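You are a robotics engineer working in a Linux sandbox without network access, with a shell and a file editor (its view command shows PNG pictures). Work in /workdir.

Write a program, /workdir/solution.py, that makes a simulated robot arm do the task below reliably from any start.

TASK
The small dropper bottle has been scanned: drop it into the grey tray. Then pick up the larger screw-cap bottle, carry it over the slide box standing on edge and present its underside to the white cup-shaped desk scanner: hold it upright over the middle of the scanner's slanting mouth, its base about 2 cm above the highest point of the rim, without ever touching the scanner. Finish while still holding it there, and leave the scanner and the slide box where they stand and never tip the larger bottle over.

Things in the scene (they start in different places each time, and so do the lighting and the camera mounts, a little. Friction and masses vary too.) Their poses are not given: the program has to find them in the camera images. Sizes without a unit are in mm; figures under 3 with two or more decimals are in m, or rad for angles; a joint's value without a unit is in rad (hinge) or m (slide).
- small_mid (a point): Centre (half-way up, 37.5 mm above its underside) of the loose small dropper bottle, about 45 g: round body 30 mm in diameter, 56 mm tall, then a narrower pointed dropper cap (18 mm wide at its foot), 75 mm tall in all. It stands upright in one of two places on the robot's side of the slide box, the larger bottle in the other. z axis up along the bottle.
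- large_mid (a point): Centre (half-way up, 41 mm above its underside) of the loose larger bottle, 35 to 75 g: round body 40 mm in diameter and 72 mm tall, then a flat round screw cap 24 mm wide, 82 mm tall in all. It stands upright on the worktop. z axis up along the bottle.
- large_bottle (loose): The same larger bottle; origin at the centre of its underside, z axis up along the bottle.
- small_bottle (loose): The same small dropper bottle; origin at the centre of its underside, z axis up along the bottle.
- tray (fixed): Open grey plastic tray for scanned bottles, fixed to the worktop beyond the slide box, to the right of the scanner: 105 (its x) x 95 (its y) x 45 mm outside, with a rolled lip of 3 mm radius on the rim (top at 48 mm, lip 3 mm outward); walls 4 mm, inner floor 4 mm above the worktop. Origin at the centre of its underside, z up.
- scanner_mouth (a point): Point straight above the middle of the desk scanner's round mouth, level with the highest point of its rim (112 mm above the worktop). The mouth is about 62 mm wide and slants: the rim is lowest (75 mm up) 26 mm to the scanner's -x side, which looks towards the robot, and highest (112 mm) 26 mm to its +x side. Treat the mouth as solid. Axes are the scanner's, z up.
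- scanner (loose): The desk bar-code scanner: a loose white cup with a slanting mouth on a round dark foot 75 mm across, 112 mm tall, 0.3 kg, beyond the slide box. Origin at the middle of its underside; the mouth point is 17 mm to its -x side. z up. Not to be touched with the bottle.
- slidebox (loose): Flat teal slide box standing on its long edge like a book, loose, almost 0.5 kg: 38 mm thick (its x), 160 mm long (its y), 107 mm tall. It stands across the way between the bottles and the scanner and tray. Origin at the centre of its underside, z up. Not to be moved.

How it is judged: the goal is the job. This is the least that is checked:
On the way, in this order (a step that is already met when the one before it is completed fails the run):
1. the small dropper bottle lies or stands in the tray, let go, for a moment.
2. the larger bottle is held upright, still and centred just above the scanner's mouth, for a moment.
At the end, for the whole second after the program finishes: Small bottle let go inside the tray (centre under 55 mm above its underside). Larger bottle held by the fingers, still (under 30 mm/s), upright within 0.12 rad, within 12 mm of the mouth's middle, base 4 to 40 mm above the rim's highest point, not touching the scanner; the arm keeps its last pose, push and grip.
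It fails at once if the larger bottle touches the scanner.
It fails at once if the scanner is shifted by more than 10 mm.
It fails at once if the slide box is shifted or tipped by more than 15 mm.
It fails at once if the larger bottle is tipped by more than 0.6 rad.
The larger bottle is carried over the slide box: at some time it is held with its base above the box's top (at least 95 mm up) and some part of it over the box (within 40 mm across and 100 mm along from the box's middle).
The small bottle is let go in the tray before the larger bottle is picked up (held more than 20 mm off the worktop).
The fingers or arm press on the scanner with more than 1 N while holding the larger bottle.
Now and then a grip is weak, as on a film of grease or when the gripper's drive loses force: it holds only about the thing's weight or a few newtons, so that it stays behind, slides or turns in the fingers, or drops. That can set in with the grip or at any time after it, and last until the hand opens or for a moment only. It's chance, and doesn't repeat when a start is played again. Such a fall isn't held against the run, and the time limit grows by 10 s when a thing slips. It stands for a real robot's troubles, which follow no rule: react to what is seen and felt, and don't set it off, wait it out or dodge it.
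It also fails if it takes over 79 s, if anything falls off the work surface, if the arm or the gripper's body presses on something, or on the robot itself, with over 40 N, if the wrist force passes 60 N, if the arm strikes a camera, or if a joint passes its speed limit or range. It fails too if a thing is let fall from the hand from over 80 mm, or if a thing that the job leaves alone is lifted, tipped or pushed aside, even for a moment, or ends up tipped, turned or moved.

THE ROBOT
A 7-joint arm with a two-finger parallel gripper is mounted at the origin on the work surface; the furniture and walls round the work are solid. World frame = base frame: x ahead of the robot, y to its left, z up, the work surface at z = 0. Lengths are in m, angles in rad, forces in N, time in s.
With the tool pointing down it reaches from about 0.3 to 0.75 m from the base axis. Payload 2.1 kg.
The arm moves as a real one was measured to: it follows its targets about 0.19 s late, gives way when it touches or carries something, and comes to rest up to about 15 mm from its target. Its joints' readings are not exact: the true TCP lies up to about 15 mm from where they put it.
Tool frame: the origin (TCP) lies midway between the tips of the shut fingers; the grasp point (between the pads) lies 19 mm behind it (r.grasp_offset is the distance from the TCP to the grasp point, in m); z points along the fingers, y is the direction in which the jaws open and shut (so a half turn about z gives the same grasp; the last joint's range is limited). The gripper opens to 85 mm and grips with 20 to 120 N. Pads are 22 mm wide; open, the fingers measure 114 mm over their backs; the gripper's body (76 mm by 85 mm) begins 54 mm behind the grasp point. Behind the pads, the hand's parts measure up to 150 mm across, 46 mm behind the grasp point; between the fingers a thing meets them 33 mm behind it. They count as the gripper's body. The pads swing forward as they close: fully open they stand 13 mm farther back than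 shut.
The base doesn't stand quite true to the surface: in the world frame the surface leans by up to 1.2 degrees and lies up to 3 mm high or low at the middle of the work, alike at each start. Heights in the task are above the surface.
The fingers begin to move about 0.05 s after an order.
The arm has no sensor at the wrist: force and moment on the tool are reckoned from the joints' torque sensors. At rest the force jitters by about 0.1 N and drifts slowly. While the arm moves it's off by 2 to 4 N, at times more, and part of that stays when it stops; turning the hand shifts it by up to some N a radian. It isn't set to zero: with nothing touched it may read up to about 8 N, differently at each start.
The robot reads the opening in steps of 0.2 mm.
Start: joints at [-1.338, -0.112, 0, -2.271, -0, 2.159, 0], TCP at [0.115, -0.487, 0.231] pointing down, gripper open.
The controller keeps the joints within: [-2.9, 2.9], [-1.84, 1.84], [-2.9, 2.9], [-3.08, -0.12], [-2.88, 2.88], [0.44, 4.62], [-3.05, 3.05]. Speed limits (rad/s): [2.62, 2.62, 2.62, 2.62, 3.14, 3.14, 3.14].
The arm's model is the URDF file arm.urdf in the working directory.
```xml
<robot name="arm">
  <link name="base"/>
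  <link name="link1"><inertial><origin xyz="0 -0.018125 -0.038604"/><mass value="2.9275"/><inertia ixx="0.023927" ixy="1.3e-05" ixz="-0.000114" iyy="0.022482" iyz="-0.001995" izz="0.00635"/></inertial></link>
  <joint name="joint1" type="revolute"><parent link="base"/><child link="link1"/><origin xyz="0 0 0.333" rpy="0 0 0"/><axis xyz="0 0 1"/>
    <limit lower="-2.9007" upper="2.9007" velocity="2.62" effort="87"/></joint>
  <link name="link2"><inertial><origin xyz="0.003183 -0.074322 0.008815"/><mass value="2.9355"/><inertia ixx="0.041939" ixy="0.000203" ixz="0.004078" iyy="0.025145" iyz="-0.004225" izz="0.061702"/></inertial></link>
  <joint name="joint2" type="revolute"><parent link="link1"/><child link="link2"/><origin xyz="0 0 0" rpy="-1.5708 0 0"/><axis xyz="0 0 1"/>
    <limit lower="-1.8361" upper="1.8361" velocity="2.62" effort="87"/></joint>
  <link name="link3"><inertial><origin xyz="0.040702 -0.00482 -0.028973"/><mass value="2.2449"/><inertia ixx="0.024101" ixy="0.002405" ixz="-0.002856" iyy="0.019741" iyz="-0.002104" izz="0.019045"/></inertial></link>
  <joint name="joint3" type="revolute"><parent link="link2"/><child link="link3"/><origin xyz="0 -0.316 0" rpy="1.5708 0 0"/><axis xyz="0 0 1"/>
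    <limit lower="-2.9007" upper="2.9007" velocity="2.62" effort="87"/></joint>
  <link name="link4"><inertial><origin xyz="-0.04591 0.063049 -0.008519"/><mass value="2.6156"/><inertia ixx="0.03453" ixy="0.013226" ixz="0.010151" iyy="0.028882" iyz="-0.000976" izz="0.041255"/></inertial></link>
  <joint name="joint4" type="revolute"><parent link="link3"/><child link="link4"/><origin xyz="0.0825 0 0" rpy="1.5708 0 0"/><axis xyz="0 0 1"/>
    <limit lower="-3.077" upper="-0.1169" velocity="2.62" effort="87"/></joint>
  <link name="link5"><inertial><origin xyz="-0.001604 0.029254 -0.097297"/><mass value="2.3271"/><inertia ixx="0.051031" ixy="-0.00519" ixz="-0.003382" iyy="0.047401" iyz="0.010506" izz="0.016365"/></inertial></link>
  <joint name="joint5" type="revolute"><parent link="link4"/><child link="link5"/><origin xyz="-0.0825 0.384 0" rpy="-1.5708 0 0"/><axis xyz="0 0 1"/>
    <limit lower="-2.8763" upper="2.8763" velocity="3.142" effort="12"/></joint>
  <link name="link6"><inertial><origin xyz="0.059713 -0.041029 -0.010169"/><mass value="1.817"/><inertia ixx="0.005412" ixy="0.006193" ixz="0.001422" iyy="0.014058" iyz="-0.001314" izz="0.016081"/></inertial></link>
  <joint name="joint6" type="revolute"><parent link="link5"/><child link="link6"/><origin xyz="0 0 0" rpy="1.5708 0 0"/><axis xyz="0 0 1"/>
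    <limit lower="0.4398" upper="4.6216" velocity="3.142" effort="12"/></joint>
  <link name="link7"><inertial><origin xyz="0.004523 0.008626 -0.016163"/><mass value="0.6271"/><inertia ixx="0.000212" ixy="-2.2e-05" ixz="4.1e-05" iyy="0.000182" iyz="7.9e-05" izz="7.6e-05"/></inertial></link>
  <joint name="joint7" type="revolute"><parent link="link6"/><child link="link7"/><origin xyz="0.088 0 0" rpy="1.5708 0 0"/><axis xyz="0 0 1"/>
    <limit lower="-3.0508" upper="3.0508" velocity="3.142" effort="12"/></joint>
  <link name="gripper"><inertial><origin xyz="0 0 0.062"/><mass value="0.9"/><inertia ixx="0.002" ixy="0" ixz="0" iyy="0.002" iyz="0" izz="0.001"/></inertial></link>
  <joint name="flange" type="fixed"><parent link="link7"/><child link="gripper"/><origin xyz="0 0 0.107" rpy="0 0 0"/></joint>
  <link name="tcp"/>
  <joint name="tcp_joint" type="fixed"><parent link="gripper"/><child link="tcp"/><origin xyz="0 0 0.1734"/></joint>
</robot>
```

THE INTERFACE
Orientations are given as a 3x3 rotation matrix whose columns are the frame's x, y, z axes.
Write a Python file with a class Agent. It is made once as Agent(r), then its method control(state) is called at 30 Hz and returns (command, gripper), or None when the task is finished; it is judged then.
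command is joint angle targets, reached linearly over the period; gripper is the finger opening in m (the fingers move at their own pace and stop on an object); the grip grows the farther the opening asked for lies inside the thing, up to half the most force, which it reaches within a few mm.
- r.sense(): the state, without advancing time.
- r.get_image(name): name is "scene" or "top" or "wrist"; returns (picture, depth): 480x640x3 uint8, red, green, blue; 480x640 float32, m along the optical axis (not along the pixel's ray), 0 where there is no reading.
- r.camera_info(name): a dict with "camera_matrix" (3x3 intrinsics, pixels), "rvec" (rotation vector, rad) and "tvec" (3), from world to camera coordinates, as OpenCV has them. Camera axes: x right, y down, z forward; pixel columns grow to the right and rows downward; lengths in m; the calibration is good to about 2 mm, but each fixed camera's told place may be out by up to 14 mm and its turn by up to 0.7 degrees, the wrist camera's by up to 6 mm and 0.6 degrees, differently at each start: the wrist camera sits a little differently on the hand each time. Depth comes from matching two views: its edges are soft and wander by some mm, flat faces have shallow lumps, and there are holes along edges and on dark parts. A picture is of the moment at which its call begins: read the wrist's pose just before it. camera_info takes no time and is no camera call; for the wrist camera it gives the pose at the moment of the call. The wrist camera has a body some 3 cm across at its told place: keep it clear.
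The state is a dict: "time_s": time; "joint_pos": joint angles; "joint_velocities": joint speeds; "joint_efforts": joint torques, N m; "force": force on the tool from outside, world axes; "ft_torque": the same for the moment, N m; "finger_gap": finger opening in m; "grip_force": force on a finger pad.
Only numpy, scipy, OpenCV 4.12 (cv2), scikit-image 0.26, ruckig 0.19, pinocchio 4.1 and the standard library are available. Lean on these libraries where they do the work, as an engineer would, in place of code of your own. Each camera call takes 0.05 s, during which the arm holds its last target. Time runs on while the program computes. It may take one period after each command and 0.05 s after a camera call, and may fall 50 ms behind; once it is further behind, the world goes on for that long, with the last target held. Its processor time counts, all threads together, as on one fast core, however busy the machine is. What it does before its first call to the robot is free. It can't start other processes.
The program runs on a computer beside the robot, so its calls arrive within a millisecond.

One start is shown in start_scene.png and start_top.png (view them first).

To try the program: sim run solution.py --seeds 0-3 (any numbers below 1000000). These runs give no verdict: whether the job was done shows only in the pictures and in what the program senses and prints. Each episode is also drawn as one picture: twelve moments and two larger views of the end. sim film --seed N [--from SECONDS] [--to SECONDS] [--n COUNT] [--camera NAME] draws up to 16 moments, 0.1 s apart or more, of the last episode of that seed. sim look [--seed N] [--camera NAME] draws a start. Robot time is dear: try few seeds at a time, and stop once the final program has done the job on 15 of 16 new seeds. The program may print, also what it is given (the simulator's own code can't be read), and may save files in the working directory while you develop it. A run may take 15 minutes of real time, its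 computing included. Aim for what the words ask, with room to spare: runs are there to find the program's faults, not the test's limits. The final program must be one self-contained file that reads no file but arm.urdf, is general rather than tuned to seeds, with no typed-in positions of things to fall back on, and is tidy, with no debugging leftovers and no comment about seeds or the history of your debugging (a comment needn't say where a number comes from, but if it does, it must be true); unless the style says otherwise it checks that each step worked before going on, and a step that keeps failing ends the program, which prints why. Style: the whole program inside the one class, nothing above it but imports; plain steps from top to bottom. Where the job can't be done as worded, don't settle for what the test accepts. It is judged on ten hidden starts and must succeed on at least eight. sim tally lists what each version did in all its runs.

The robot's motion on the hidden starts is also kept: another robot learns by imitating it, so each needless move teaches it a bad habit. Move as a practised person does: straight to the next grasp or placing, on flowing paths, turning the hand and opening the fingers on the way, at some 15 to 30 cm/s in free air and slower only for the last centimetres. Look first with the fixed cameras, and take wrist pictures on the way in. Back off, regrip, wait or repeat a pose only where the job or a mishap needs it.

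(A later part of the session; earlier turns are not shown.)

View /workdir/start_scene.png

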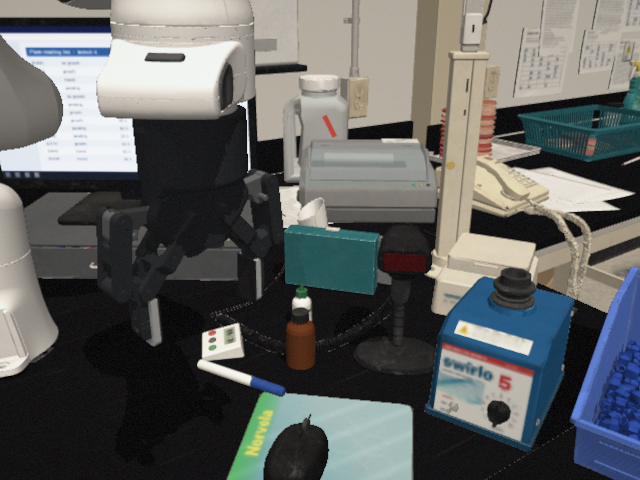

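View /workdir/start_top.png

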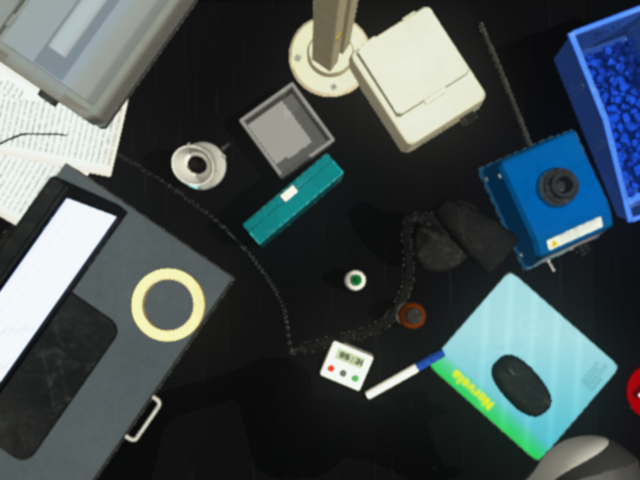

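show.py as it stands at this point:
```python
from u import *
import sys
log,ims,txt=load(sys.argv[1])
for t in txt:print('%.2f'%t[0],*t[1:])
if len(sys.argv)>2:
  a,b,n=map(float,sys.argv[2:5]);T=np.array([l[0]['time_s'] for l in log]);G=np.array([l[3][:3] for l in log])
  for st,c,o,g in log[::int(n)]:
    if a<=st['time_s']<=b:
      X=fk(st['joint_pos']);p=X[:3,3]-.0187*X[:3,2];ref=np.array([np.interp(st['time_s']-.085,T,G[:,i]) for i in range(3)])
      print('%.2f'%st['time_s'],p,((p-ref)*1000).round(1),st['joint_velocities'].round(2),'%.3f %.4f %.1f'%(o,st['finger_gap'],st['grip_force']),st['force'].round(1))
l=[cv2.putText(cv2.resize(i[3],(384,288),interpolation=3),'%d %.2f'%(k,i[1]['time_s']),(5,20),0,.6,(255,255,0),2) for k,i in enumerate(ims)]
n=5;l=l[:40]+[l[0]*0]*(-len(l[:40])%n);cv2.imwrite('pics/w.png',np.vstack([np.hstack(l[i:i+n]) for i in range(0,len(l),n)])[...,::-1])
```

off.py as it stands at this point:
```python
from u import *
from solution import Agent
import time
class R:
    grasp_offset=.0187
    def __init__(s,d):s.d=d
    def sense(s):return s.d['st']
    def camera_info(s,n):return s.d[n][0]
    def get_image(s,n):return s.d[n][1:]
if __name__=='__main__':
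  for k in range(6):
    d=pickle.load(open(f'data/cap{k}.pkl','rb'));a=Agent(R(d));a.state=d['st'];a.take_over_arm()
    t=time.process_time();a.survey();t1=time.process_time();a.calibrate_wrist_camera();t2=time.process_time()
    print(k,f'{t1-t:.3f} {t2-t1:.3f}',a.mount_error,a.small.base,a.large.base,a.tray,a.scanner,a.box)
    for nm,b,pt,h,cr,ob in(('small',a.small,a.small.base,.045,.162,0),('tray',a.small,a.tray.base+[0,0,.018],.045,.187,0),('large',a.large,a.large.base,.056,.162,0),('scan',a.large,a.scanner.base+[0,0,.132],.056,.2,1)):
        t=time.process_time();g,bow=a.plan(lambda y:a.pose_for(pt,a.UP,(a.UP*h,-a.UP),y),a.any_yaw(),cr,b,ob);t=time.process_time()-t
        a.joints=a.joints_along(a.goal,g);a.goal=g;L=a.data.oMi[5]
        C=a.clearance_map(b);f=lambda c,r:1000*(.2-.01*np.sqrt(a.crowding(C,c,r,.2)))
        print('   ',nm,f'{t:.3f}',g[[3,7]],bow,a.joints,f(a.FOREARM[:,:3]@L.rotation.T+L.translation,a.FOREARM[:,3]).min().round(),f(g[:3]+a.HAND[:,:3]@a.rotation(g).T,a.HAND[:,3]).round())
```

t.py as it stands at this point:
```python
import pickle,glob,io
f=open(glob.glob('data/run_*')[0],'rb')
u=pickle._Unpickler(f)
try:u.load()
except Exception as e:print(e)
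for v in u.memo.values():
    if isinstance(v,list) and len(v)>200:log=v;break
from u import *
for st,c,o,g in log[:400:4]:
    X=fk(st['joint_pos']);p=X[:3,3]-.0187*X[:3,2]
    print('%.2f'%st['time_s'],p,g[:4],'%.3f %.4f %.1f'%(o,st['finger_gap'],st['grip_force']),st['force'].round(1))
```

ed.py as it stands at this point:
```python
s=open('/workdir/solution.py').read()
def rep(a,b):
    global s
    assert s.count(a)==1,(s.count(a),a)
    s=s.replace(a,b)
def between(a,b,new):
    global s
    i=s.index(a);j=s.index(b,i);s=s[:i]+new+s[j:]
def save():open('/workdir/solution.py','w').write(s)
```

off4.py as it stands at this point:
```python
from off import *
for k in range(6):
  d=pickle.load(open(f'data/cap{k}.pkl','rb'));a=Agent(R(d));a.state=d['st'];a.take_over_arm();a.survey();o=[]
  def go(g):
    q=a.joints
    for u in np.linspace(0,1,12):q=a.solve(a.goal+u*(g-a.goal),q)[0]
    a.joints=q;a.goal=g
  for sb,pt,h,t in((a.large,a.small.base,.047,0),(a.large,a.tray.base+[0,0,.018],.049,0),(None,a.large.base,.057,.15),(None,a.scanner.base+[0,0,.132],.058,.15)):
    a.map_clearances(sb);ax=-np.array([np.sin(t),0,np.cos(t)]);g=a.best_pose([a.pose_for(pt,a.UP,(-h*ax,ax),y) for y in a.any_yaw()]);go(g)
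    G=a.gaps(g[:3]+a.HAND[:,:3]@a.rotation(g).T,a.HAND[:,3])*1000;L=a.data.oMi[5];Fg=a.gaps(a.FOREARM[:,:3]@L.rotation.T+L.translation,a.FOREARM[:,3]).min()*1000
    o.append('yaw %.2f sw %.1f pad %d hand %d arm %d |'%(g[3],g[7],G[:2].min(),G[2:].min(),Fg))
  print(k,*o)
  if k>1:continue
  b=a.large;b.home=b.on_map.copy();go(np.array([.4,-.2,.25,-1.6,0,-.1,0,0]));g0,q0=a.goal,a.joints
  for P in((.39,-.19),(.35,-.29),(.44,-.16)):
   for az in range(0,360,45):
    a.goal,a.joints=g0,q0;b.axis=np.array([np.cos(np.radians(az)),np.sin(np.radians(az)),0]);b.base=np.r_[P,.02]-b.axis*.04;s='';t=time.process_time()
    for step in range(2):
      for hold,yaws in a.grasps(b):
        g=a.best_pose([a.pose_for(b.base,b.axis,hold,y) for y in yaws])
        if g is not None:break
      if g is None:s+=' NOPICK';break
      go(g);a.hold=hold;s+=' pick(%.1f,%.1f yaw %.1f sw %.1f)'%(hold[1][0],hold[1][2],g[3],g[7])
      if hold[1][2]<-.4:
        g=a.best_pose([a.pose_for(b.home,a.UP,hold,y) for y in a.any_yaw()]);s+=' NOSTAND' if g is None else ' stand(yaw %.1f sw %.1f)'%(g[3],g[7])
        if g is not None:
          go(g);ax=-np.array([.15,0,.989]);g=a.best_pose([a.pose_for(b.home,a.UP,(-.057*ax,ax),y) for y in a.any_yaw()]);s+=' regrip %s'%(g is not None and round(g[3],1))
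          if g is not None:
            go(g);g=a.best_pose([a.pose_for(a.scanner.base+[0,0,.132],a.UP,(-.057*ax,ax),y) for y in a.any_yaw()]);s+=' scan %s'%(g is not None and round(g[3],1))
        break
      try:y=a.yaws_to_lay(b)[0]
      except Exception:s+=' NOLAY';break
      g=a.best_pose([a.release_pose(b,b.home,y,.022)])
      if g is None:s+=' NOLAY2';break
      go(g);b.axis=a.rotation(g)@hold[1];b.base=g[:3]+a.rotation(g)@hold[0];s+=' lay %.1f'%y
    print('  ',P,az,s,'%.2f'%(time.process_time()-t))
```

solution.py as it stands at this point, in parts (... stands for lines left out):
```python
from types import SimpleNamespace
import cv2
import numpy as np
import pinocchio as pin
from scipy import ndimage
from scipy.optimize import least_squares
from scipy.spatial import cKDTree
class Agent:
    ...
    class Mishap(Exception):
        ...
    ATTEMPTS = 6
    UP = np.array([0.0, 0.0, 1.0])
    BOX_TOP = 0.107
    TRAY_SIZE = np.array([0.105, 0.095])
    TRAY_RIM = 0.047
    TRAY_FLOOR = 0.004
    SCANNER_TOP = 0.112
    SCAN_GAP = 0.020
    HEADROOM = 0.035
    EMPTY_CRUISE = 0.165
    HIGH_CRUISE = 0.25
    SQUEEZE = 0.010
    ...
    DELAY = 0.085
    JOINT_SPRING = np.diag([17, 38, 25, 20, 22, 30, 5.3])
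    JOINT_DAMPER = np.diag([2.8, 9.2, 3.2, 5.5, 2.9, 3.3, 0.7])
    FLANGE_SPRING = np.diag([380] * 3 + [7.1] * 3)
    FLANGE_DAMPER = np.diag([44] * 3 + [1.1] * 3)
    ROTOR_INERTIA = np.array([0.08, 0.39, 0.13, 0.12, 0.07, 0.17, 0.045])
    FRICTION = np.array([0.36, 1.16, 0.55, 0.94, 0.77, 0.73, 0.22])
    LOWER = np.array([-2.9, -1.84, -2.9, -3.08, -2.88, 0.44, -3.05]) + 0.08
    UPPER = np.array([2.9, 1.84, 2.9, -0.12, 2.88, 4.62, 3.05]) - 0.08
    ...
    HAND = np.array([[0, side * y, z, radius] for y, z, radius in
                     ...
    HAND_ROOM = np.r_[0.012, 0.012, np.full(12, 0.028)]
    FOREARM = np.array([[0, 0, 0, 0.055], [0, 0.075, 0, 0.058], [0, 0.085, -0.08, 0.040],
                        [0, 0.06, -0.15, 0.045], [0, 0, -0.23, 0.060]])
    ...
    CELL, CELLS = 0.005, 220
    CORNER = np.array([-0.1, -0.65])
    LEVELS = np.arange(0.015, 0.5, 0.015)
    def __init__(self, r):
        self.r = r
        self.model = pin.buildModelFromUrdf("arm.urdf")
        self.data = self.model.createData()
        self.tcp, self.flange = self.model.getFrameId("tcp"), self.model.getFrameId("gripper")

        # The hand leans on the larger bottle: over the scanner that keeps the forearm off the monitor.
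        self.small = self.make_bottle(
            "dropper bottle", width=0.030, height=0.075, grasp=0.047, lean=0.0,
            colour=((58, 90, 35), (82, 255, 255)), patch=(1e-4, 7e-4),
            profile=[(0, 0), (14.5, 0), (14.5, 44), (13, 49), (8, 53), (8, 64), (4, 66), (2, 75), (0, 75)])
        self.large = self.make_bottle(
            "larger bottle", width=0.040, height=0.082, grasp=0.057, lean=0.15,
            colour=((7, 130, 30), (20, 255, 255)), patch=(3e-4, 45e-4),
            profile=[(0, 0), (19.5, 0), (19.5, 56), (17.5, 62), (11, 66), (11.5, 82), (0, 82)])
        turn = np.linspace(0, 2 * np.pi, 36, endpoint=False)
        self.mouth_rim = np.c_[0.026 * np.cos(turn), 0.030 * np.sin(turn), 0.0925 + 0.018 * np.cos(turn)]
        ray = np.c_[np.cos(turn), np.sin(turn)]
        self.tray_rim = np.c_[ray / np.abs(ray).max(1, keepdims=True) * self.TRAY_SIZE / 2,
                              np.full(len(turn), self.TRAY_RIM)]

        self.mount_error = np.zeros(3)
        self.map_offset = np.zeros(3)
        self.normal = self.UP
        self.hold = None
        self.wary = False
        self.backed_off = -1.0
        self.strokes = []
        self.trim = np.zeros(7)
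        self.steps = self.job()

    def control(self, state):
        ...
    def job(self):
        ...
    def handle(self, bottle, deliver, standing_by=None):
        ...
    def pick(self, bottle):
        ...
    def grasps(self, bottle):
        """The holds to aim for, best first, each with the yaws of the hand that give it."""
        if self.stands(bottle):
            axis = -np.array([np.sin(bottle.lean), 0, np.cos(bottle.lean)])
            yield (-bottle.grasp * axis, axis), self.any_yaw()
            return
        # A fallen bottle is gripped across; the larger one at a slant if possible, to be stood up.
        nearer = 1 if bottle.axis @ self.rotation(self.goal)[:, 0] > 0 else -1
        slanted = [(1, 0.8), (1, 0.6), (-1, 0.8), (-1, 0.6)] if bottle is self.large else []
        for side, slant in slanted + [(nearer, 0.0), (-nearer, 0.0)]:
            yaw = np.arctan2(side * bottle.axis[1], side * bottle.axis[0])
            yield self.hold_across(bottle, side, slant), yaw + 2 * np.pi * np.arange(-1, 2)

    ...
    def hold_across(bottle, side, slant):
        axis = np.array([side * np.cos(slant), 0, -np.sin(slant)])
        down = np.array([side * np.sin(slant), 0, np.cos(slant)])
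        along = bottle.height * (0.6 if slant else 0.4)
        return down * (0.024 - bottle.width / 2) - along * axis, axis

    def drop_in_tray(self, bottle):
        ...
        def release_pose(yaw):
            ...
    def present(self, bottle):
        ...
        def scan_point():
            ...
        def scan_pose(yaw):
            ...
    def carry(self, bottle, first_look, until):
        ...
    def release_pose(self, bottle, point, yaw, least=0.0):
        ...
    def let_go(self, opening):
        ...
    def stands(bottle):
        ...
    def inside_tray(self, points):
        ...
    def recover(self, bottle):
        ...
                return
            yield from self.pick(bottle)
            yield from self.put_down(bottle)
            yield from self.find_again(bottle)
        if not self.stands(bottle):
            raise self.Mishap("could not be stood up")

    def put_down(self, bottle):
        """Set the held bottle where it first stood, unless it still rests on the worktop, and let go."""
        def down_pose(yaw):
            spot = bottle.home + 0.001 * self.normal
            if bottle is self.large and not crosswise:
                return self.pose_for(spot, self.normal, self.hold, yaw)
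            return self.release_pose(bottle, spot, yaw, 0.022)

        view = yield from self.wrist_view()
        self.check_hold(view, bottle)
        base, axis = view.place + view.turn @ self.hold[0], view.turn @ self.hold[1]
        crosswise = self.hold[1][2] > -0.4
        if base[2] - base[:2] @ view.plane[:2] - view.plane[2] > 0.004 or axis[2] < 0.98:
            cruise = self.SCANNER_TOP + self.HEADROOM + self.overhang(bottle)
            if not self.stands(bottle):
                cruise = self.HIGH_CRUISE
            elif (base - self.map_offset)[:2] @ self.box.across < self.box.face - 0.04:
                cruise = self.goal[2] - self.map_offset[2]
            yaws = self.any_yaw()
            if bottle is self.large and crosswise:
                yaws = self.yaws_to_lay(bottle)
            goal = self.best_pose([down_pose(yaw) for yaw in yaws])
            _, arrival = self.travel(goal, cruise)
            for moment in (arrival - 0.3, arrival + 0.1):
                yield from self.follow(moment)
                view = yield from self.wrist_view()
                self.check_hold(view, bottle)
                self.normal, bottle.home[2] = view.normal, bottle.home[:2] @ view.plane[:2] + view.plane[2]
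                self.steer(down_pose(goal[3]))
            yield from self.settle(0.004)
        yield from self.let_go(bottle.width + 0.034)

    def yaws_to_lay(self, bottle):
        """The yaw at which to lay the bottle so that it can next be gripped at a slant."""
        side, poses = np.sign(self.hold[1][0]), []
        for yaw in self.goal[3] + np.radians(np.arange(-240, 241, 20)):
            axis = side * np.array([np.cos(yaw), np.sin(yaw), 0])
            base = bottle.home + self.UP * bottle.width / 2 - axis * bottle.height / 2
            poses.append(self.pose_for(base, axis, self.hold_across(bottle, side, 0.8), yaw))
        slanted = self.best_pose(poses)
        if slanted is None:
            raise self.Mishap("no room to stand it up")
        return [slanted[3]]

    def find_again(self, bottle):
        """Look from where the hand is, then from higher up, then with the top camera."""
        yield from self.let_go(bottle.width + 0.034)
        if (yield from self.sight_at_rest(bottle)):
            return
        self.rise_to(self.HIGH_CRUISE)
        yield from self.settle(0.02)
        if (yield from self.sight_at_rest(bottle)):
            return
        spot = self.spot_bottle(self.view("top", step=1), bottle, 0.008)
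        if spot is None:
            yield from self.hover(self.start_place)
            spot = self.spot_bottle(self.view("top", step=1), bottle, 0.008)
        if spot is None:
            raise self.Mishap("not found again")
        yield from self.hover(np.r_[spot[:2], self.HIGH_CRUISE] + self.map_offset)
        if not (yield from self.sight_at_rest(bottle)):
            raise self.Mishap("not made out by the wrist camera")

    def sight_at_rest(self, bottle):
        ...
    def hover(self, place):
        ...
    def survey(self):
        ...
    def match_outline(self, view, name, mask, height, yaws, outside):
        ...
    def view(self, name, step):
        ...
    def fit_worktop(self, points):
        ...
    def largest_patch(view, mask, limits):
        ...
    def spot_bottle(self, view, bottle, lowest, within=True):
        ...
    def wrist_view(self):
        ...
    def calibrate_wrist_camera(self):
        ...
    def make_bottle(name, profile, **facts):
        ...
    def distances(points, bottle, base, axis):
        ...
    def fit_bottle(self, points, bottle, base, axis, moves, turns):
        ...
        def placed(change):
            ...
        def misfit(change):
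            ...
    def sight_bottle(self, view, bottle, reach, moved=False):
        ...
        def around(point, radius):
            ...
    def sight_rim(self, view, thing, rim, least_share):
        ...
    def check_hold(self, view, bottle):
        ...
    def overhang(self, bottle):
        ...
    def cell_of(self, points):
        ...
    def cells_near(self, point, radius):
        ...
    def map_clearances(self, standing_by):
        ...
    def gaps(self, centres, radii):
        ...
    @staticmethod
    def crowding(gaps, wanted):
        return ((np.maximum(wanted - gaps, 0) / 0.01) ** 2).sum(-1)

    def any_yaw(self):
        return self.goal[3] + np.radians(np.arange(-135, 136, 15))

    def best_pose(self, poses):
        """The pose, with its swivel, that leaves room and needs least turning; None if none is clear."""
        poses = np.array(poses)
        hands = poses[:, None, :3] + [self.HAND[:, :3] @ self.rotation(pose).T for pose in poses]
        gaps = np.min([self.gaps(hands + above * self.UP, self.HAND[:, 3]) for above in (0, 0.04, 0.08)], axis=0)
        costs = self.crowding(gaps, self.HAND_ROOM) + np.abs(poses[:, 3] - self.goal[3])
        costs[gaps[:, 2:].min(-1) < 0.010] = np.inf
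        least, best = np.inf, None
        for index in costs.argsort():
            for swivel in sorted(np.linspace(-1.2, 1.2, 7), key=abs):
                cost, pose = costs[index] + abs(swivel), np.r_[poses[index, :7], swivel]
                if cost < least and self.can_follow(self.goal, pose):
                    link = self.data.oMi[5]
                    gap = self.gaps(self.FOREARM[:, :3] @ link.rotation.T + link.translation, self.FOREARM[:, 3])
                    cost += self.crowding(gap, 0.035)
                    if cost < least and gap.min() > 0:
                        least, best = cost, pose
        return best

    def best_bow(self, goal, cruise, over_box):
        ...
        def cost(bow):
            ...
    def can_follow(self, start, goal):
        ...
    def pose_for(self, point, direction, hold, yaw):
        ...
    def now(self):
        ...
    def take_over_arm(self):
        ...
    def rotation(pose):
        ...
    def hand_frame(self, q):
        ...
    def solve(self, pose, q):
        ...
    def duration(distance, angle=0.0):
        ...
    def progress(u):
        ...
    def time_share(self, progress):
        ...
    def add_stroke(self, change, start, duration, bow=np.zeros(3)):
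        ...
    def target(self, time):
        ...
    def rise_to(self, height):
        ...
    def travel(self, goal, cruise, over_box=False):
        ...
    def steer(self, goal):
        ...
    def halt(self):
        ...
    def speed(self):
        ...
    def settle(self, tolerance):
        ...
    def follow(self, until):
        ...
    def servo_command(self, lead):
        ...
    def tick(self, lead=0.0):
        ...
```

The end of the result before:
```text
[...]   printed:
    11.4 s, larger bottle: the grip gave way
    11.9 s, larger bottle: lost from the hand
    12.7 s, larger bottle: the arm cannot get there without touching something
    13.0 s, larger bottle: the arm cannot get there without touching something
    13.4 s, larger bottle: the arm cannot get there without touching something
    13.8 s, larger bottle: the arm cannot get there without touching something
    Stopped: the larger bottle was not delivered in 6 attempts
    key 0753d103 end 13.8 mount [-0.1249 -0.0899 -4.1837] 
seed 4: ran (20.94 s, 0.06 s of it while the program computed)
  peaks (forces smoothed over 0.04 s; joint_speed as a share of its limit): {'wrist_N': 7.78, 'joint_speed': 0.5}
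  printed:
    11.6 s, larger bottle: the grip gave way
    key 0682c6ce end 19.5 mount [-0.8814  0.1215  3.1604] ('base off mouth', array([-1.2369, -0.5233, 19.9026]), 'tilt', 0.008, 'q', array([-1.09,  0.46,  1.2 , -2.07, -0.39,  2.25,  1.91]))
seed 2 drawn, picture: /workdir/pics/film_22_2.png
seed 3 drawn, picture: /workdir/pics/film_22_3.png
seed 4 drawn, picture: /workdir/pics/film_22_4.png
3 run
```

```bash
cd /workdir; python show.py 0753d103 | tail -22 | head -12;python show.py 0682c6ce | tail -36;  python show.py 063461e9 | tail -26
```

View /workdir/pics/film_22_3.png

View /workdir/pics/film_22_2.png

```text
13.08 21 plan (None, 0) 0.0
13.08 21 plan (None, 0) 0.0
13.08 21 plan (None, 0) 0.0
13.08 21 plan (None, 0) 0.0
13.08 21 plan (None, 0) 0.0
13.08 21 plan (None, 0) 0.0
13.17 22 bottle larger bottle True [ 0.449  -0.1837  0.0242] [ 0.7152  0.6987 -0.0158]
13.45 23 bottle larger bottle True [ 0.4498 -0.1836  0.0241] [ 0.7029  0.7111 -0.0169]
13.45 23 plan (None, 0) 0.0
13.45 23 plan (None, 0) 0.0
13.45 23 plan (None, 0) 0.0
13.45 23 plan (None, 0) 0.0
6.88 10 plan (array([ 0.405 , -0.1932,  0.0595, -1.8615,  0.    , -0.15  ,  0.    ,  0.    ]), 0) 0.0
7.99 11 bottle larger bottle True [ 0.4081 -0.1959  0.0024] [-0.0238  0.0346  0.9991]
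8.34 12 bottle larger bottle True [ 0.4064 -0.1945  0.002 ] [-0.0218  0.0348  0.9992]
8.72 13 bottle larger bottle False [ 0.4064 -0.1945  0.002 ] [-0.0218  0.0348  0.9992]
9.32 13 plan (array([ 0.5859,  0.0457,  0.1962, -1.5997,  0.0264, -0.114 , -0.0035,  1.2   ]), 0) 0.033
9.88 14 hold (array([0.0051, 0.0005, 0.0579]), array([-0.1447, -0.0038, -0.9895])) 1.0 0.0386 60
10.26 15 hold (array([0.0046, 0.0003, 0.058 ]), array([-0.1358, -0.0038, -0.9907])) 1.0 0.0386 60
10.68 16 hold (array([0.005 , 0.0002, 0.058 ]), array([-0.1412, -0.0038, -0.99  ])) 1.0 0.0386 60
11.12 17 hold (array([0.0051, 0.0002, 0.0581]), array([-0.144 , -0.0038, -0.9896])) 0.9973684210526316 0.0386 60
11.12 17 rim True [0.5862 0.0395 0.001 ] -0.24000000000000002 1.0
11.41 18 hold (array([0.005 , 0.0002, 0.058 ]), array([-0.1411, -0.0038, -0.99  ])) 1.0 0.0386 60
11.41 18 rim True [0.5882 0.0385 0.0006] -0.24000000000000002 0.6944444444444444
11.72 19 hold (array([0.005 , 0.0002, 0.0579]), array([-0.1409, -0.0038, -0.99  ])) 1.0 0.039 43
11.72 19 plan (array([ 0.4045, -0.1958,  0.0611, -1.5996,  0.0353, -0.1094, -0.0046,  0.    ]), 0) 0.003
13.54 20 hold (array([0.0045, 0.0002, 0.0579]), array([-0.1344, -0.0038, -0.9909])) 1.0 0.0386 60
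13.96 21 hold (array([0.0049, 0.0003, 0.058 ]), array([-0.1413, -0.0038, -0.99  ])) 1.0 0.0386 60
14.71 22 bottle larger bottle True [ 0.4072 -0.1967  0.0019] [-0.0237  0.0335  0.9992]
14.99 23 bottle larger bottle True [ 0.4073 -0.1966  0.0019] [-0.0235  0.0327  0.9992]
14.99 23 plan (array([ 0.406 , -0.1947,  0.0588, -1.5996,  0.0242, -0.1179, -0.0037,  0.    ]), 0) 0.0
15.07 24 bottle larger bottle True [ 0.4073 -0.1966  0.0018] [-0.0241  0.0334  0.9992]
15.36 25 bottle larger bottle True [ 0.4071 -0.1965  0.0018] [-0.0236  0.0329  0.9992]
15.78 26 bottle larger bottle True [ 0.4072 -0.1965  0.0018] [-0.0239  0.0335  0.9992]
16.54 26 plan (array([ 0.5852,  0.0453,  0.1959, -1.5996,  0.0254, -0.1163, -0.0037,  1.2   ]), 0) 0.034
17.09 27 hold (array([0.0083, 0.0001, 0.0573]), array([-0.1454, -0.0008, -0.9894])) 0.9974424552429667 0.0386 60
17.48 28 hold (array([ 0.0086, -0.0001,  0.0572]), array([-0.1509, -0.0008, -0.9886])) 1.0 0.0386 60
17.89 29 hold (array([0.0084, 0.    , 0.0573]), array([-0.1482, -0.0008, -0.989 ])) 1.0 0.0386 60
18.34 30 hold (array([0.0083, 0.0001, 0.0574]), array([-0.1479, -0.0008, -0.989 ])) 1.0 0.0386 60
18.34 30 rim True [0.5862 0.0395 0.0009] -0.2 1.0
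18.62 31 hold (array([0.0085, 0.    , 0.0574]), array([-0.1511, -0.0008, -0.9885])) 1.0 0.0386 60
18.62 31 rim True [0.5882 0.0395 0.0005] -0.34 0.75
18.94 32 hold (array([ 0.0088, -0.0001,  0.0573]), array([-0.1539, -0.0008, -0.9881])) 1.0 0.0386 60
18.94 32 rim True [0.5892 0.0395 0.0002] -0.24000000000000002 0.5277777777777778
19.23 33 hold (array([0.0083, 0.0001, 0.0574]), array([-0.1455, -0.0008, -0.9894])) 1.0 0.0386 60
19.23 33 rim True [ 0.5892  0.0405 -0.0001] -0.2 0.5277777777777778
19.54 34 hold (array([0.0084, 0.0002, 0.0574]), array([-0.1467, -0.0008, -0.9892])) 0.9974226804123711 0.0386 60
19.54 34 rim True [ 0.5892  0.0405 -0.0002] -0.16 0.5277777777777778
5.50 8 rim True [ 0.6305 -0.0943  0.0047] 0.4188790204786391 0.8611111111111112
5.85 9 hold (array([-0.0024,  0.    ,  0.0487]), array([ 0.0013, -0.0014, -1.    ])) 1.0 0.0284 59
5.85 9 rim True [ 0.6295 -0.0923  0.005 ] 0.4188790204786391 0.7222222222222222
6.97 10 plan (array([ 0.3986, -0.1807,  0.0597, -1.8615,  0.    , -0.15  ,  0.    ,  0.    ]), 0) 0.0
8.08 11 bottle larger bottle True [ 0.3994 -0.1886  0.001 ] [-0.0301  0.0328  0.999 ]
8.43 12 bottle larger bottle True [ 0.3979 -0.1873  0.0009] [-0.0283  0.0326  0.9991]
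8.82 13 bottle larger bottle True [ 0.3981 -0.1854  0.0012] [-0.0293  0.0309  0.9991]
9.58 13 plan (array([ 0.5727,  0.0326,  0.1949, -1.5997,  0.0329, -0.1176, -0.0045,  1.2   ]), 0) 0.025
10.13 14 hold (array([0.0066, 0.0001, 0.0569]), array([-0.1415, -0.003 , -0.9899])) 0.9975 0.0386 60
10.52 15 hold (array([0.0066, 0.0002, 0.0567]), array([-0.1419, -0.003 , -0.9899])) 1.0 0.0396 12
10.63 16 hold (array([0.0007, 0.0007, 0.0834]), array([ 0.2477, -0.0027, -0.9688])) 0.7435897435897436 0.0388 0
10.63 16 plan (array([ 0.4014, -0.1623,  0.0823, -1.8156,  0.038 ,  0.273 ,  0.0089,  0.    ]), 0) 0.002
11.32 17 bottle larger bottle True [ 0.3993 -0.1808  0.0221] [-0.9985  0.0431 -0.0332]
11.60 18 bottle larger bottle True [ 0.3993 -0.1807  0.0222] [-0.9983  0.0445 -0.0367]
11.60 18 plan (array([ 0.35  , -0.1785,  0.0244, -3.1861,  0.    , -0.8367,  0.    ,  0.    ]), 0) 0.002
13.42 19 bottle larger bottle True [ 0.4054 -0.1803  0.0217] [-0.9976  0.0679 -0.0154]
13.77 20 bottle larger bottle True [ 0.3956 -0.1766  0.0208] [-0.999   0.0435 -0.0134]
14.15 21 bottle larger bottle True [ 0.3956 -0.1735  0.0198] [-0.9989  0.045  -0.0116]
15.13 22 hold (array([-0.0304,  0.0001,  0.0386]), array([ 0.7018, -0.0023, -0.7124])) 0.9872773536895675 0.038400000000000004 60
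15.13 22 plan (None, 0) 0.015
15.22 23 hold (array([-0.0303,  0.    ,  0.0386]), array([ 0.7014, -0.0023, -0.7128])) 0.9923469387755102 0.038400000000000004 60
15.22 23 plan (None, 0) 0.015
15.30 24 hold (array([-0.0303,  0.    ,  0.0386]), array([ 0.7   , -0.0023, -0.7142])) 0.9872448979591837 0.038400000000000004 60
15.30 24 plan (None, 0) 0.016
15.38 25 hold (array([-0.0305, -0.    ,  0.0385]), array([ 0.7038, -0.0023, -0.7104])) 0.9974554707379135 0.038400000000000004 60
15.38 25 plan (None, 0) 0.017
```

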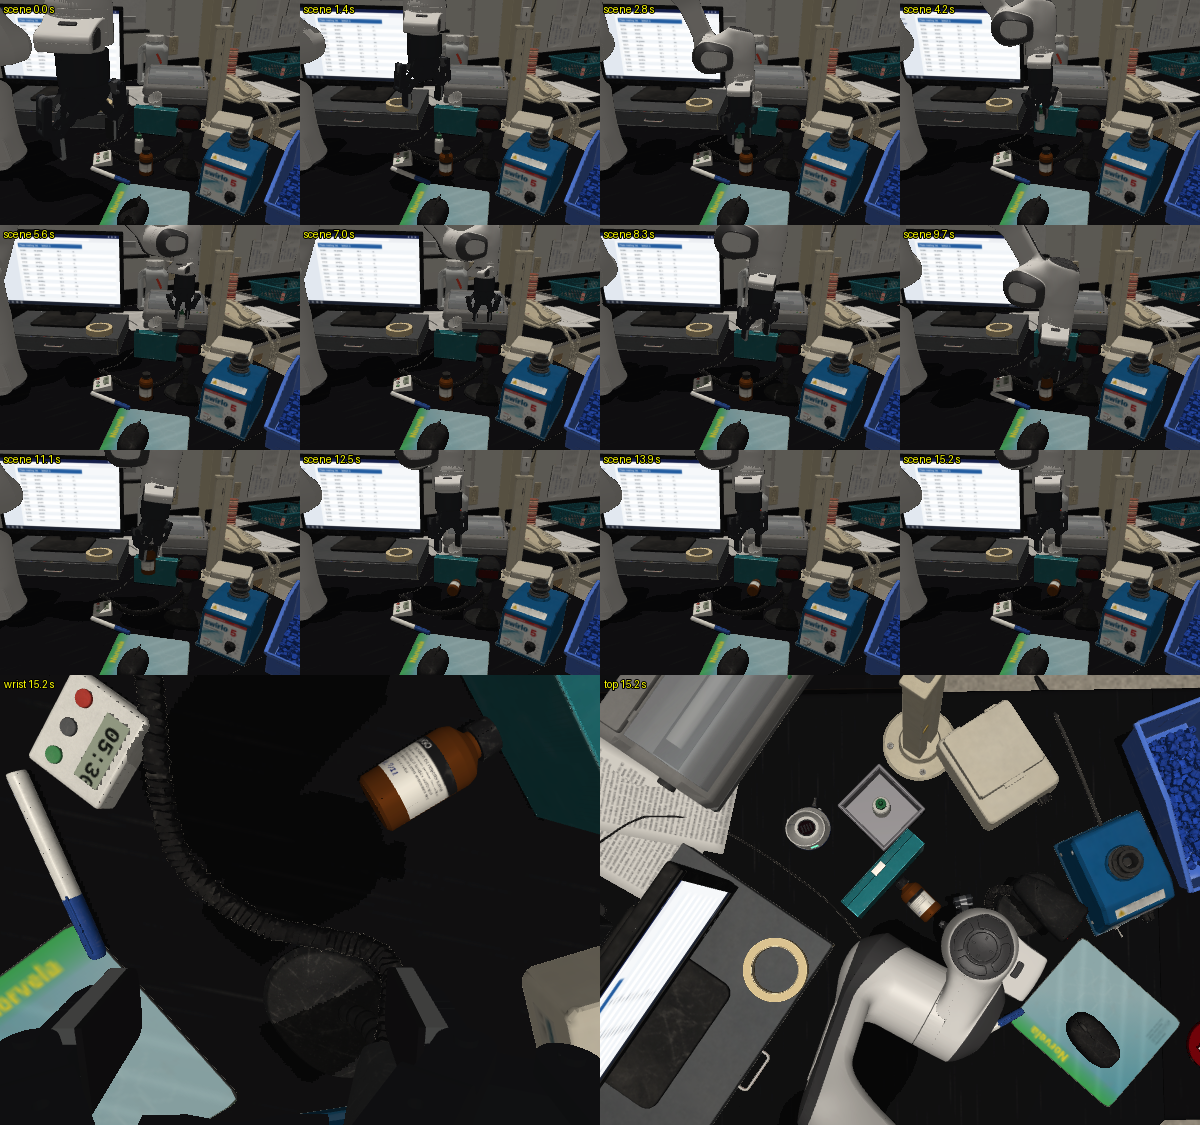

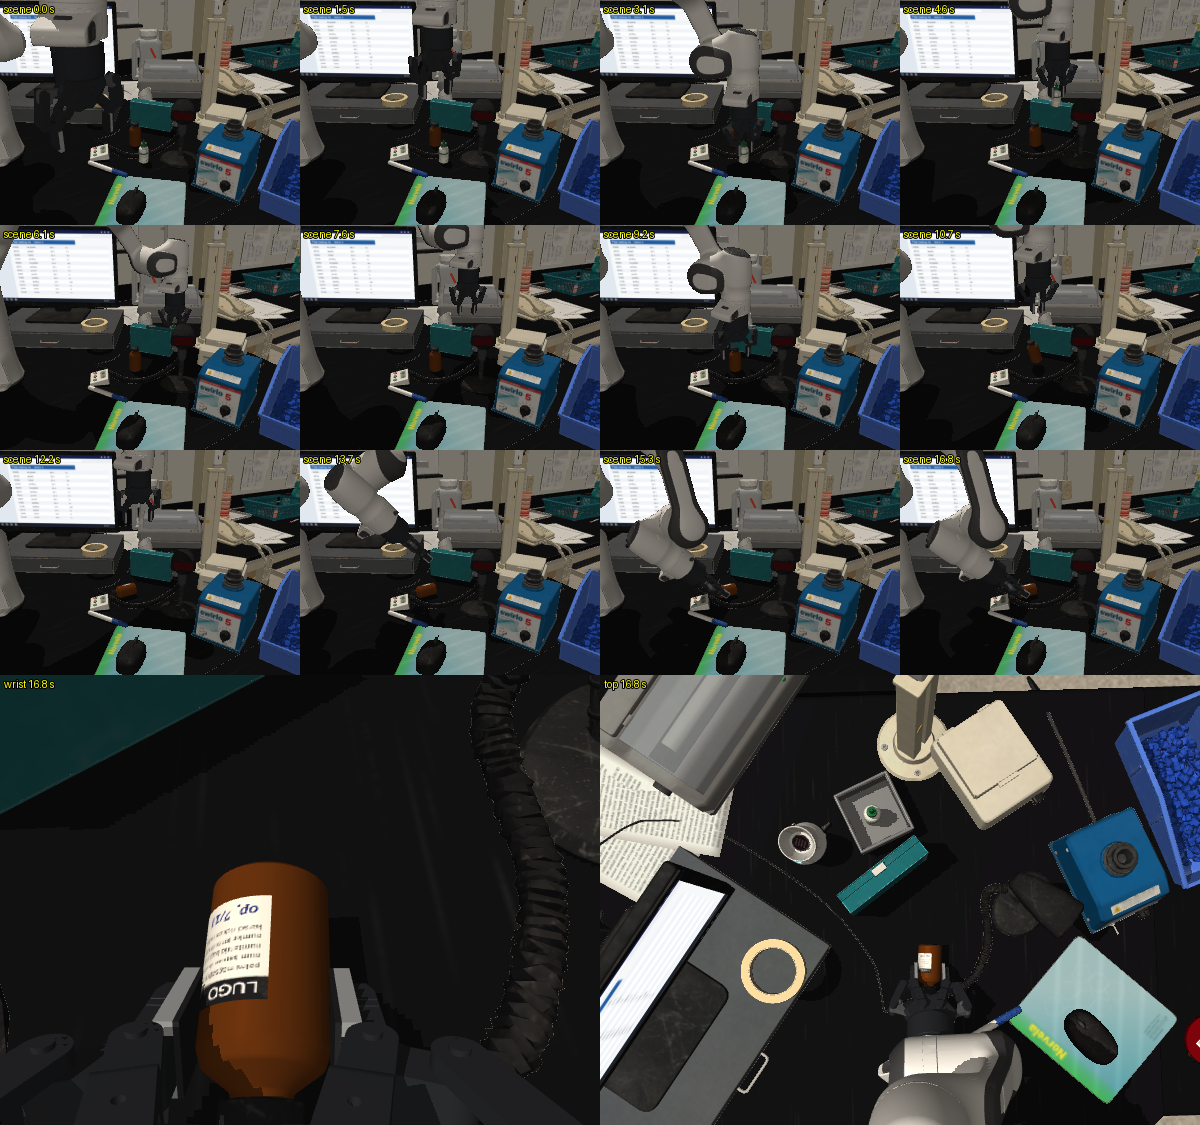

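```bash
cd /workdir; cat > t.py <<'E'
from off import *
log,ims,txt=load('0682c6ce');r=R({});a=Agent(r);a.mount_error=np.array([-0.88,0.12,3.16])/1000
o=[]
for k in(12,13):
    n,st,c,im,dep=ims[k];r.d={'st':st,'wrist':(c,im,dep)};v=a.view('wrist',2);b=a.large
    m=cv2.inRange(v.hsv,*b.colour)>0;print(v.plane,v.area[m&v.free].sum(),a.spot_bottle(v,b,.008),np.percentile(v.hsv[(v.height>.05)&(v.height<.065)&v.free&(v.hsv[...,1]>60)],[5,50,95],axis=0))
    o.append(np.vstack([im[::2,::2,::-1],np.dstack([m,v.free,v.dark]).astype('u1')*200]))
cv2.imwrite('pics/a.png',np.hstack(o))
E
python t.py
```

View /workdir/pics/a.png

```text
[ 0.0218 -0.0349 -0.0137] 0.0004924730738228798 [ 0.4115 -0.1856  0.0638] [[ 11. 127.  78.]
 [ 90. 136.  87.]
 [ 91. 181. 200.]]
[ 0.0234 -0.0333 -0.014 ] 0.00026247273029419787 None [[ 12.  117.  161. ]
 [ 23.  126.  240.5]
 [ 91.  160.  255. ]]
```

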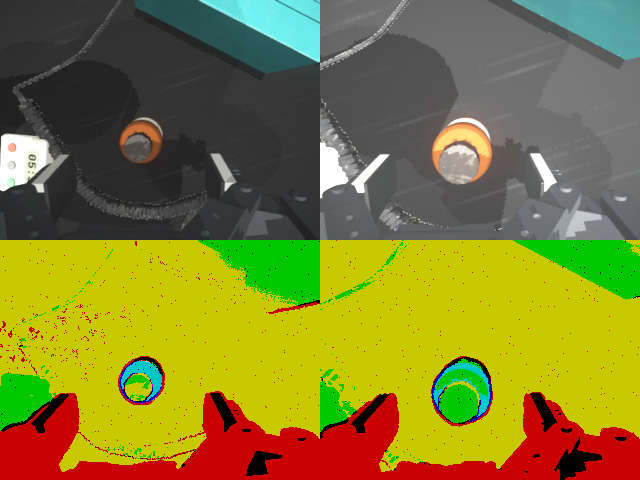

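```bash
cd /workdir; cat > e7.py <<'E'
from ed import rep,between,save
rep("(7, 130, 30), (20, 255, 255)","(7, 110, 30), (20, 255, 255)")
rep("""        if spot is None:
            return False
        foot""","""        if spot is None:
            # Glare can wash the colour out: then go by what stands tall near the expected place.
            tall = around(bottle.base, 0.045) & (view.height > 0.045) & (view.height < 0.09)
            if tall.sum() < 60:
                return False
            spot = view.points[tall].mean(0)
        foot""")
between("    LOWER =","\n    # Spheres","""
    # Joints 5 and 6 are kept short of their stops, away from the stretched wrist's singularity.
    LOWER = np.array([-2.8, -1.75, -2.8, -3.0, -1.8, 0.52, -2.97])
    UPPER = np.array([2.8, 1.75, 2.8, -0.2, 1.8, 3.2, 2.97])
""")
rep("""        slanted = [(1, 0.8), (1, 0.6), (-1, 0.8), (-1, 0.6)] if bottle is self.large else []
        for side, slant in slanted + [(nearer, 0.0), (-nearer, 0.0)]:
""","""        slanted = [(1, 0.8), (1, 0.6)] if bottle is self.large else []
        for side, slant in slanted + [(side, slant) for slant in (0, -0.35, 0.35) for side in (nearer, -nearer)]:
""")
rep("(0.6 if slant else 0.4)","(0.6 if slant > 0.5 else 0.4)")
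between("    def put_down(","    def find_again(",'''    def put_down(self, bottle):
        """Set the held bottle where it first stood, unless it still rests on the worktop, and let go."""
        def down_pose(yaw):
            if bottle is self.small:
                return self.release_pose(bottle, bottle.home + 0.001 * self.UP, yaw, 0.022)
            if crosswise:
                return self.lying_pose(bottle, self.hold, yaw)
            return self.pose_for(bottle.home + 0.001 * self.UP, self.normal, self.hold, yaw)

        view = yield from self.wrist_view()
        self.check_hold(view, bottle)
        base, axis = view.place + view.turn @ self.hold[0], view.turn @ self.hold[1]
        crosswise = self.hold[1][2] > -0.45
        if base[2] - base[:2] @ view.plane[:2] - view.plane[2] > 0.004 or axis[2] < 0.98:
            cruise = self.SCANNER_TOP + self.HEADROOM + self.overhang(bottle)
            if not self.stands(bottle):
                cruise = self.HIGH_CRUISE
            elif (base - self.map_offset)[:2] @ self.box.across < self.box.face - 0.04:
                cruise = self.goal[2] - self.map_offset[2]
            yaws = self.any_yaw()
            if bottle is self.large and crosswise:
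                # It cannot be stood up from this grip: lay it where the slanting grip has room.
                slanted = self.hold_across(bottle, 1, 0.8)
                yaws = [yaw + half_turns * np.pi for yaw in np.radians(np.arange(-180, 180, 20))
                        if self.best_pose([self.lying_pose(bottle, slanted, yaw)], room=0.02) is not None
                        for half_turns in ((0,) if self.hold[1][0] > 0 else (-1, 1))]
            goal = self.best_pose([down_pose(yaw) for yaw in yaws]) if len(yaws) else None
            _, arrival = self.travel(goal, cruise)
            for moment in (arrival - 0.3, arrival + 0.1):
                yield from self.follow(moment)
                view = yield from self.wrist_view()
                self.check_hold(view, bottle)
                self.normal = view.normal
                bottle.home = np.r_[bottle.home[:2], bottle.home[:2] @ view.plane[:2] + view.plane[2]]
                self.steer(down_pose(goal[3]))
            yield from self.settle(0.004)
        yield from self.let_go(bottle.width + 0.034)

    def lying_pose(self, bottle, hold, yaw):
        """The pose at this yaw in which a bottle held crosswise lies where it first stood."""
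        axis = np.sign(hold[1][0]) * np.cross([-np.sin(yaw), np.cos(yaw), 0], self.normal)
        base = bottle.home + self.normal * (bottle.width / 2 + 0.002) - axis * bottle.height / 2
        return self.pose_for(base, axis, hold, yaw)

''')
rep("def best_pose(self, poses):","def best_pose(self, poses, room=0.01):")
rep("min(-1) < 0.010] = np.inf","min(-1) < room] = np.inf")
save()
E
python e7.py
python - <<'E'
s=open('off4.py').read()
i=s.index("      try:y=");j=s.index("      if g is None:s+=' NOLAY2'")
s=s[:i]+'''      sl=a.hold_across(b,1,.8);ys=[y+h*np.pi for y in np.radians(np.arange(-180,180,20)) if a.best_pose([a.lying_pose(b,sl,y)],room=.02) is not None for h in((0,) if hold[1][0]>0 else (-1,1))]
      g=a.best_pose([a.lying_pose(b,hold,y) for y in ys]) if ys else None;y=g[3] if g is not None else 0
'''+s[j:]
s=s.replace("(.44,-.16)","(.47,-.16)")
open('off4.py','w').write(s)
E
OMP_NUM_THREADS=1 python off4.py; cat solution.py wrap.py fault.py > dev.py; sim run dev.py --seeds 2-3
```

```text
0 yaw -1.34 sw 0.0 pad 17 hand 35 arm 147 | yaw -1.86 sw 0.0 pad 21 hand 29 arm 85 | yaw -1.86 sw 0.0 pad 28 hand 53 arm 184 | yaw -1.86 sw 1.2 pad 71 hand 80 arm 48 |
   (0.39, -0.19) 0  pick(0.7,-0.7 yaw 0.0 sw 0.0) NOSTAND 0.03
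   (0.39, -0.19) 45  pick(0.8,-0.6 yaw 0.8 sw 0.0) stand(yaw 0.8 sw 0.0) regrip 0.8 scan 0.0 0.04
   (0.39, -0.19) 90  pick(0.8,-0.6 yaw 1.6 sw 0.0) stand(yaw 0.8 sw 0.0) regrip 0.8 scan 0.0 0.04
   (0.39, -0.19) 135  pick(-1.0,-0.0 yaw -0.8 sw 0.0) NOLAY2 0.02
   (0.39, -0.19) 180  pick(1.0,-0.0 yaw -3.1 sw 0.0) NOLAY2 0.02
   (0.39, -0.19) 225  pick(0.7,-0.7 yaw -2.4 sw 0.0) stand(yaw -1.3 sw 0.0) regrip -1.3 scan -1.3 0.02
   (0.39, -0.19) 270  pick(1.0,-0.0 yaw -1.6 sw 0.0) NOLAY2 0.01
   (0.39, -0.19) 315  pick(1.0,-0.0 yaw -0.8 sw 0.0) NOLAY2 0.01
   (0.35, -0.29) 0  pick(-1.0,-0.0 yaw -3.1 sw 0.0) NOLAY2 0.01
   (0.35, -0.29) 45  pick(0.7,-0.7 yaw 0.8 sw 0.0) stand(yaw 0.8 sw 0.0) regrip 0.8 scan 0.0 0.04
   (0.35, -0.29) 90  pick(0.7,-0.7 yaw 1.6 sw 0.0) stand(yaw 0.8 sw 0.0) regrip 0.8 scan 0.0 0.04
   (0.35, -0.29) 135  pick(-1.0,-0.0 yaw -0.8 sw 0.0) NOLAY2 0.02
   (0.35, -0.29) 180  pick(0.9,-0.3 yaw -3.1 sw 0.0) NOLAY2 0.02
   (0.35, -0.29) 225  pick(0.7,-0.7 yaw -2.4 sw 0.0) stand(yaw -1.3 sw 0.0) regrip -1.3 scan -1.3 0.02
   (0.35, -0.29) 270  pick(1.0,-0.0 yaw -1.6 sw 0.0) NOLAY2 0.01
   (0.35, -0.29) 315  pick(1.0,-0.0 yaw -0.8 sw 0.0) NOLAY2 0.01
   (0.47, -0.16) 0  pick(-1.0,-0.0 yaw -3.1 sw 0.0) NOLAY2 0.01
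   (0.47, -0.16) 45  pick(-1.0,-0.0 yaw -2.4 sw 0.0) NOLAY2 0.01
   (0.47, -0.16) 90  pick(-1.0,-0.0 yaw -1.6 sw 0.0) NOLAY2 0.01
   (0.47, -0.16) 135  NOPICK 0.00
   (0.47, -0.16) 180  pick(0.9,-0.3 yaw -3.1 sw 0.0) NOLAY2 0.03
   (0.47, -0.16) 225  pick(0.7,-0.7 yaw -2.4 sw 0.0) stand(yaw -1.3 sw 0.0) regrip -1.3 scan -1.3 0.02
   (0.47, -0.16) 270  pick(0.9,-0.3 yaw -1.6 sw 0.0) NOLAY2 0.01
   (0.47, -0.16) 315  NOPICK 0.00
1 yaw -1.34 sw 0.0 pad 34 hand 51 arm 173 | yaw -1.86 sw 0.0 pad 25 hand 25 arm 93 | yaw -1.34 sw 0.0 pad 28 hand 19 arm 131 | yaw -1.34 sw 0.8 pad 71 hand 92 arm 33 |
   (0.39, -0.19) 0  pick(0.7,-0.7 yaw 0.0 sw 0.0) NOSTAND 0.03
   (0.39, -0.19) 45  pick(0.8,-0.6 yaw 0.8 sw 0.0) stand(yaw 0.8 sw 0.0) regrip 1.6 scan 0.3 0.05
   (0.39, -0.19) 90  pick(0.7,-0.7 yaw 1.6 sw 0.0) stand(yaw 0.5 sw 0.0) regrip 1.6 scan 0.3 0.05
   (0.39, -0.19) 135  pick(-1.0,-0.0 yaw -0.8 sw 0.0) NOLAY2 0.02
   (0.39, -0.19) 180  pick(1.0,-0.0 yaw -3.1 sw 0.0) NOLAY2 0.02
   (0.39, -0.19) 225  pick(0.7,-0.7 yaw -2.4 sw 0.0) stand(yaw -1.8 sw 0.0) regrip -2.9 scan -2.6 0.02
   (0.39, -0.19) 270  pick(1.0,-0.0 yaw -1.6 sw 0.0) NOLAY2 0.01
   (0.39, -0.19) 315  pick(1.0,-0.0 yaw -0.8 sw 0.0) NOLAY2 0.01
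   (0.35, -0.29) 0  NOPICK 0.00
   (0.35, -0.29) 45  pick(0.7,-0.7 yaw 0.8 sw 0.0) stand(yaw 0.5 sw 0.0) regrip 1.6 scan 0.3 0.05
   (0.35, -0.29) 90  pick(0.7,-0.7 yaw 1.6 sw 0.0) stand(yaw 0.5 sw 0.0) regrip 1.6 scan 0.3 0.05
   (0.35, -0.29) 135  pick(-1.0,-0.0 yaw -0.8 sw 0.0) NOLAY2 0.02
   (0.35, -0.29) 180  NOPICK 0.01
   (0.35, -0.29) 225  pick(1.0,-0.0 yaw -2.4 sw 0.0) NOLAY2 0.01
   (0.35, -0.29) 270  pick(1.0,-0.0 yaw -1.6 sw 0.0) NOLAY2 0.01
   (0.35, -0.29) 315  pick(1.0,-0.0 yaw -0.8 sw 0.0) NOLAY2 0.01
   (0.47, -0.16) 0  pick(-0.9,0.3 yaw -3.1 sw 0.0) NOLAY2 0.01
   (0.47, -0.16) 45  pick(-1.0,-0.0 yaw -2.4 sw 0.0) NOLAY2 0.01
   (0.47, -0.16) 90  pick(0.9,0.3 yaw 1.6 sw 0.4) NOLAY2 0.01
   (0.47, -0.16) 135  NOPICK 0.00
   (0.47, -0.16) 180  NOPICK 0.02
   (0.47, -0.16) 225  pick(0.7,-0.7 yaw -2.4 sw 0.0) stand(yaw -1.8 sw 0.0) regrip -2.9 scan -2.6 0.02
   (0.47, -0.16) 270  NOPICK 0.00
   (0.47, -0.16) 315  NOPICK 0.00
2 yaw -1.34 sw 0.0 pad 17 hand 33 arm 147 | yaw -1.86 sw 0.0 pad 24 hand 31 arm 85 | yaw -1.86 sw 0.0 pad 33 hand 54 arm 166 | yaw -1.86 sw 1.2 pad 71 hand 76 arm 41 |
3 yaw -1.34 sw 0.0 pad 18 hand 43 arm 172 | yaw -1.86 sw 0.0 pad 20 hand 27 arm 86 | yaw -1.86 sw 0.0 pad 35 hand 59 arm 188 | yaw -1.86 sw 0.0 pad 71 hand 96 arm 32 |
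4 yaw -1.34 sw 0.0 pad 21 hand 44 arm 177 | yaw -1.60 sw 0.0 pad 17 hand 26 arm 87 | yaw -1.34 sw 0.0 pad 28 hand 22 arm 133 | yaw -1.34 sw 0.8 pad 71 hand 65 arm 32 |
5 yaw -1.34 sw 0.0 pad 17 hand 43 arm 160 | yaw -1.86 sw 0.0 pad 20 hand 25 arm 97 | yaw -1.86 sw 0.0 pad 36 hand 56 arm 174 | yaw -1.86 sw 1.2 pad 71 hand 74 arm 29 |
seed 2: ran (14.1 s)
  peaks (forces smoothed over 0.04 s; joint_speed as a share of its limit): {'wrist_N': 7.46, 'joint_speed': 0.32}
  printed:
    10.4 s, larger bottle: the grip gave way
    10.8 s, larger bottle: lost from the hand
    11.6 s, larger bottle: the arm cannot get there without touching something
    11.9 s, larger bottle: the arm cannot get there without touching something
    12.3 s, larger bottle: the arm cannot get there without touching something
    12.7 s, larger bottle: the arm cannot get there without touching something
    Stopped: the larger bottle was not delivered in 6 attempts
    key 063461e9 end 12.7 mount [ 5.0998 -0.4028 -0.0373] 
seed 3: ran (17.78 s)
  peaks (forces smoothed over 0.04 s; joint_speed as a share of its limit): {'wrist_N': 7.4, 'joint_speed': 0.43}
  printed:
    11.3 s, larger bottle: the grip gave way
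    11.8 s, larger bottle: lost from the hand
    16.1 s, larger bottle: the arm cannot get there without touching something
    16.2 s, larger bottle: the arm cannot get there without touching something
    16.2 s, larger bottle: the arm cannot get there without touching something
    16.3 s, larger bottle: the arm cannot get there without touching something
    Stopped: the larger bottle was not delivered in 6 attempts
    key 0753d103 end 16.3 mount [-0.2168  0.0179 -4.1653] ('base off mouth', array([-118.304 , -232.3924,  -93.3581]), 'tilt', 1.0, 'q', array([-0.31,  0.38,  0.  , -2.36,  1.13,  2.97,  1.6 ]))
seed 2 drawn, picture: /workdir/pics/film_24_2.png
seed 3 drawn, picture: /workdir/pics/film_24_3.png
2 run
```

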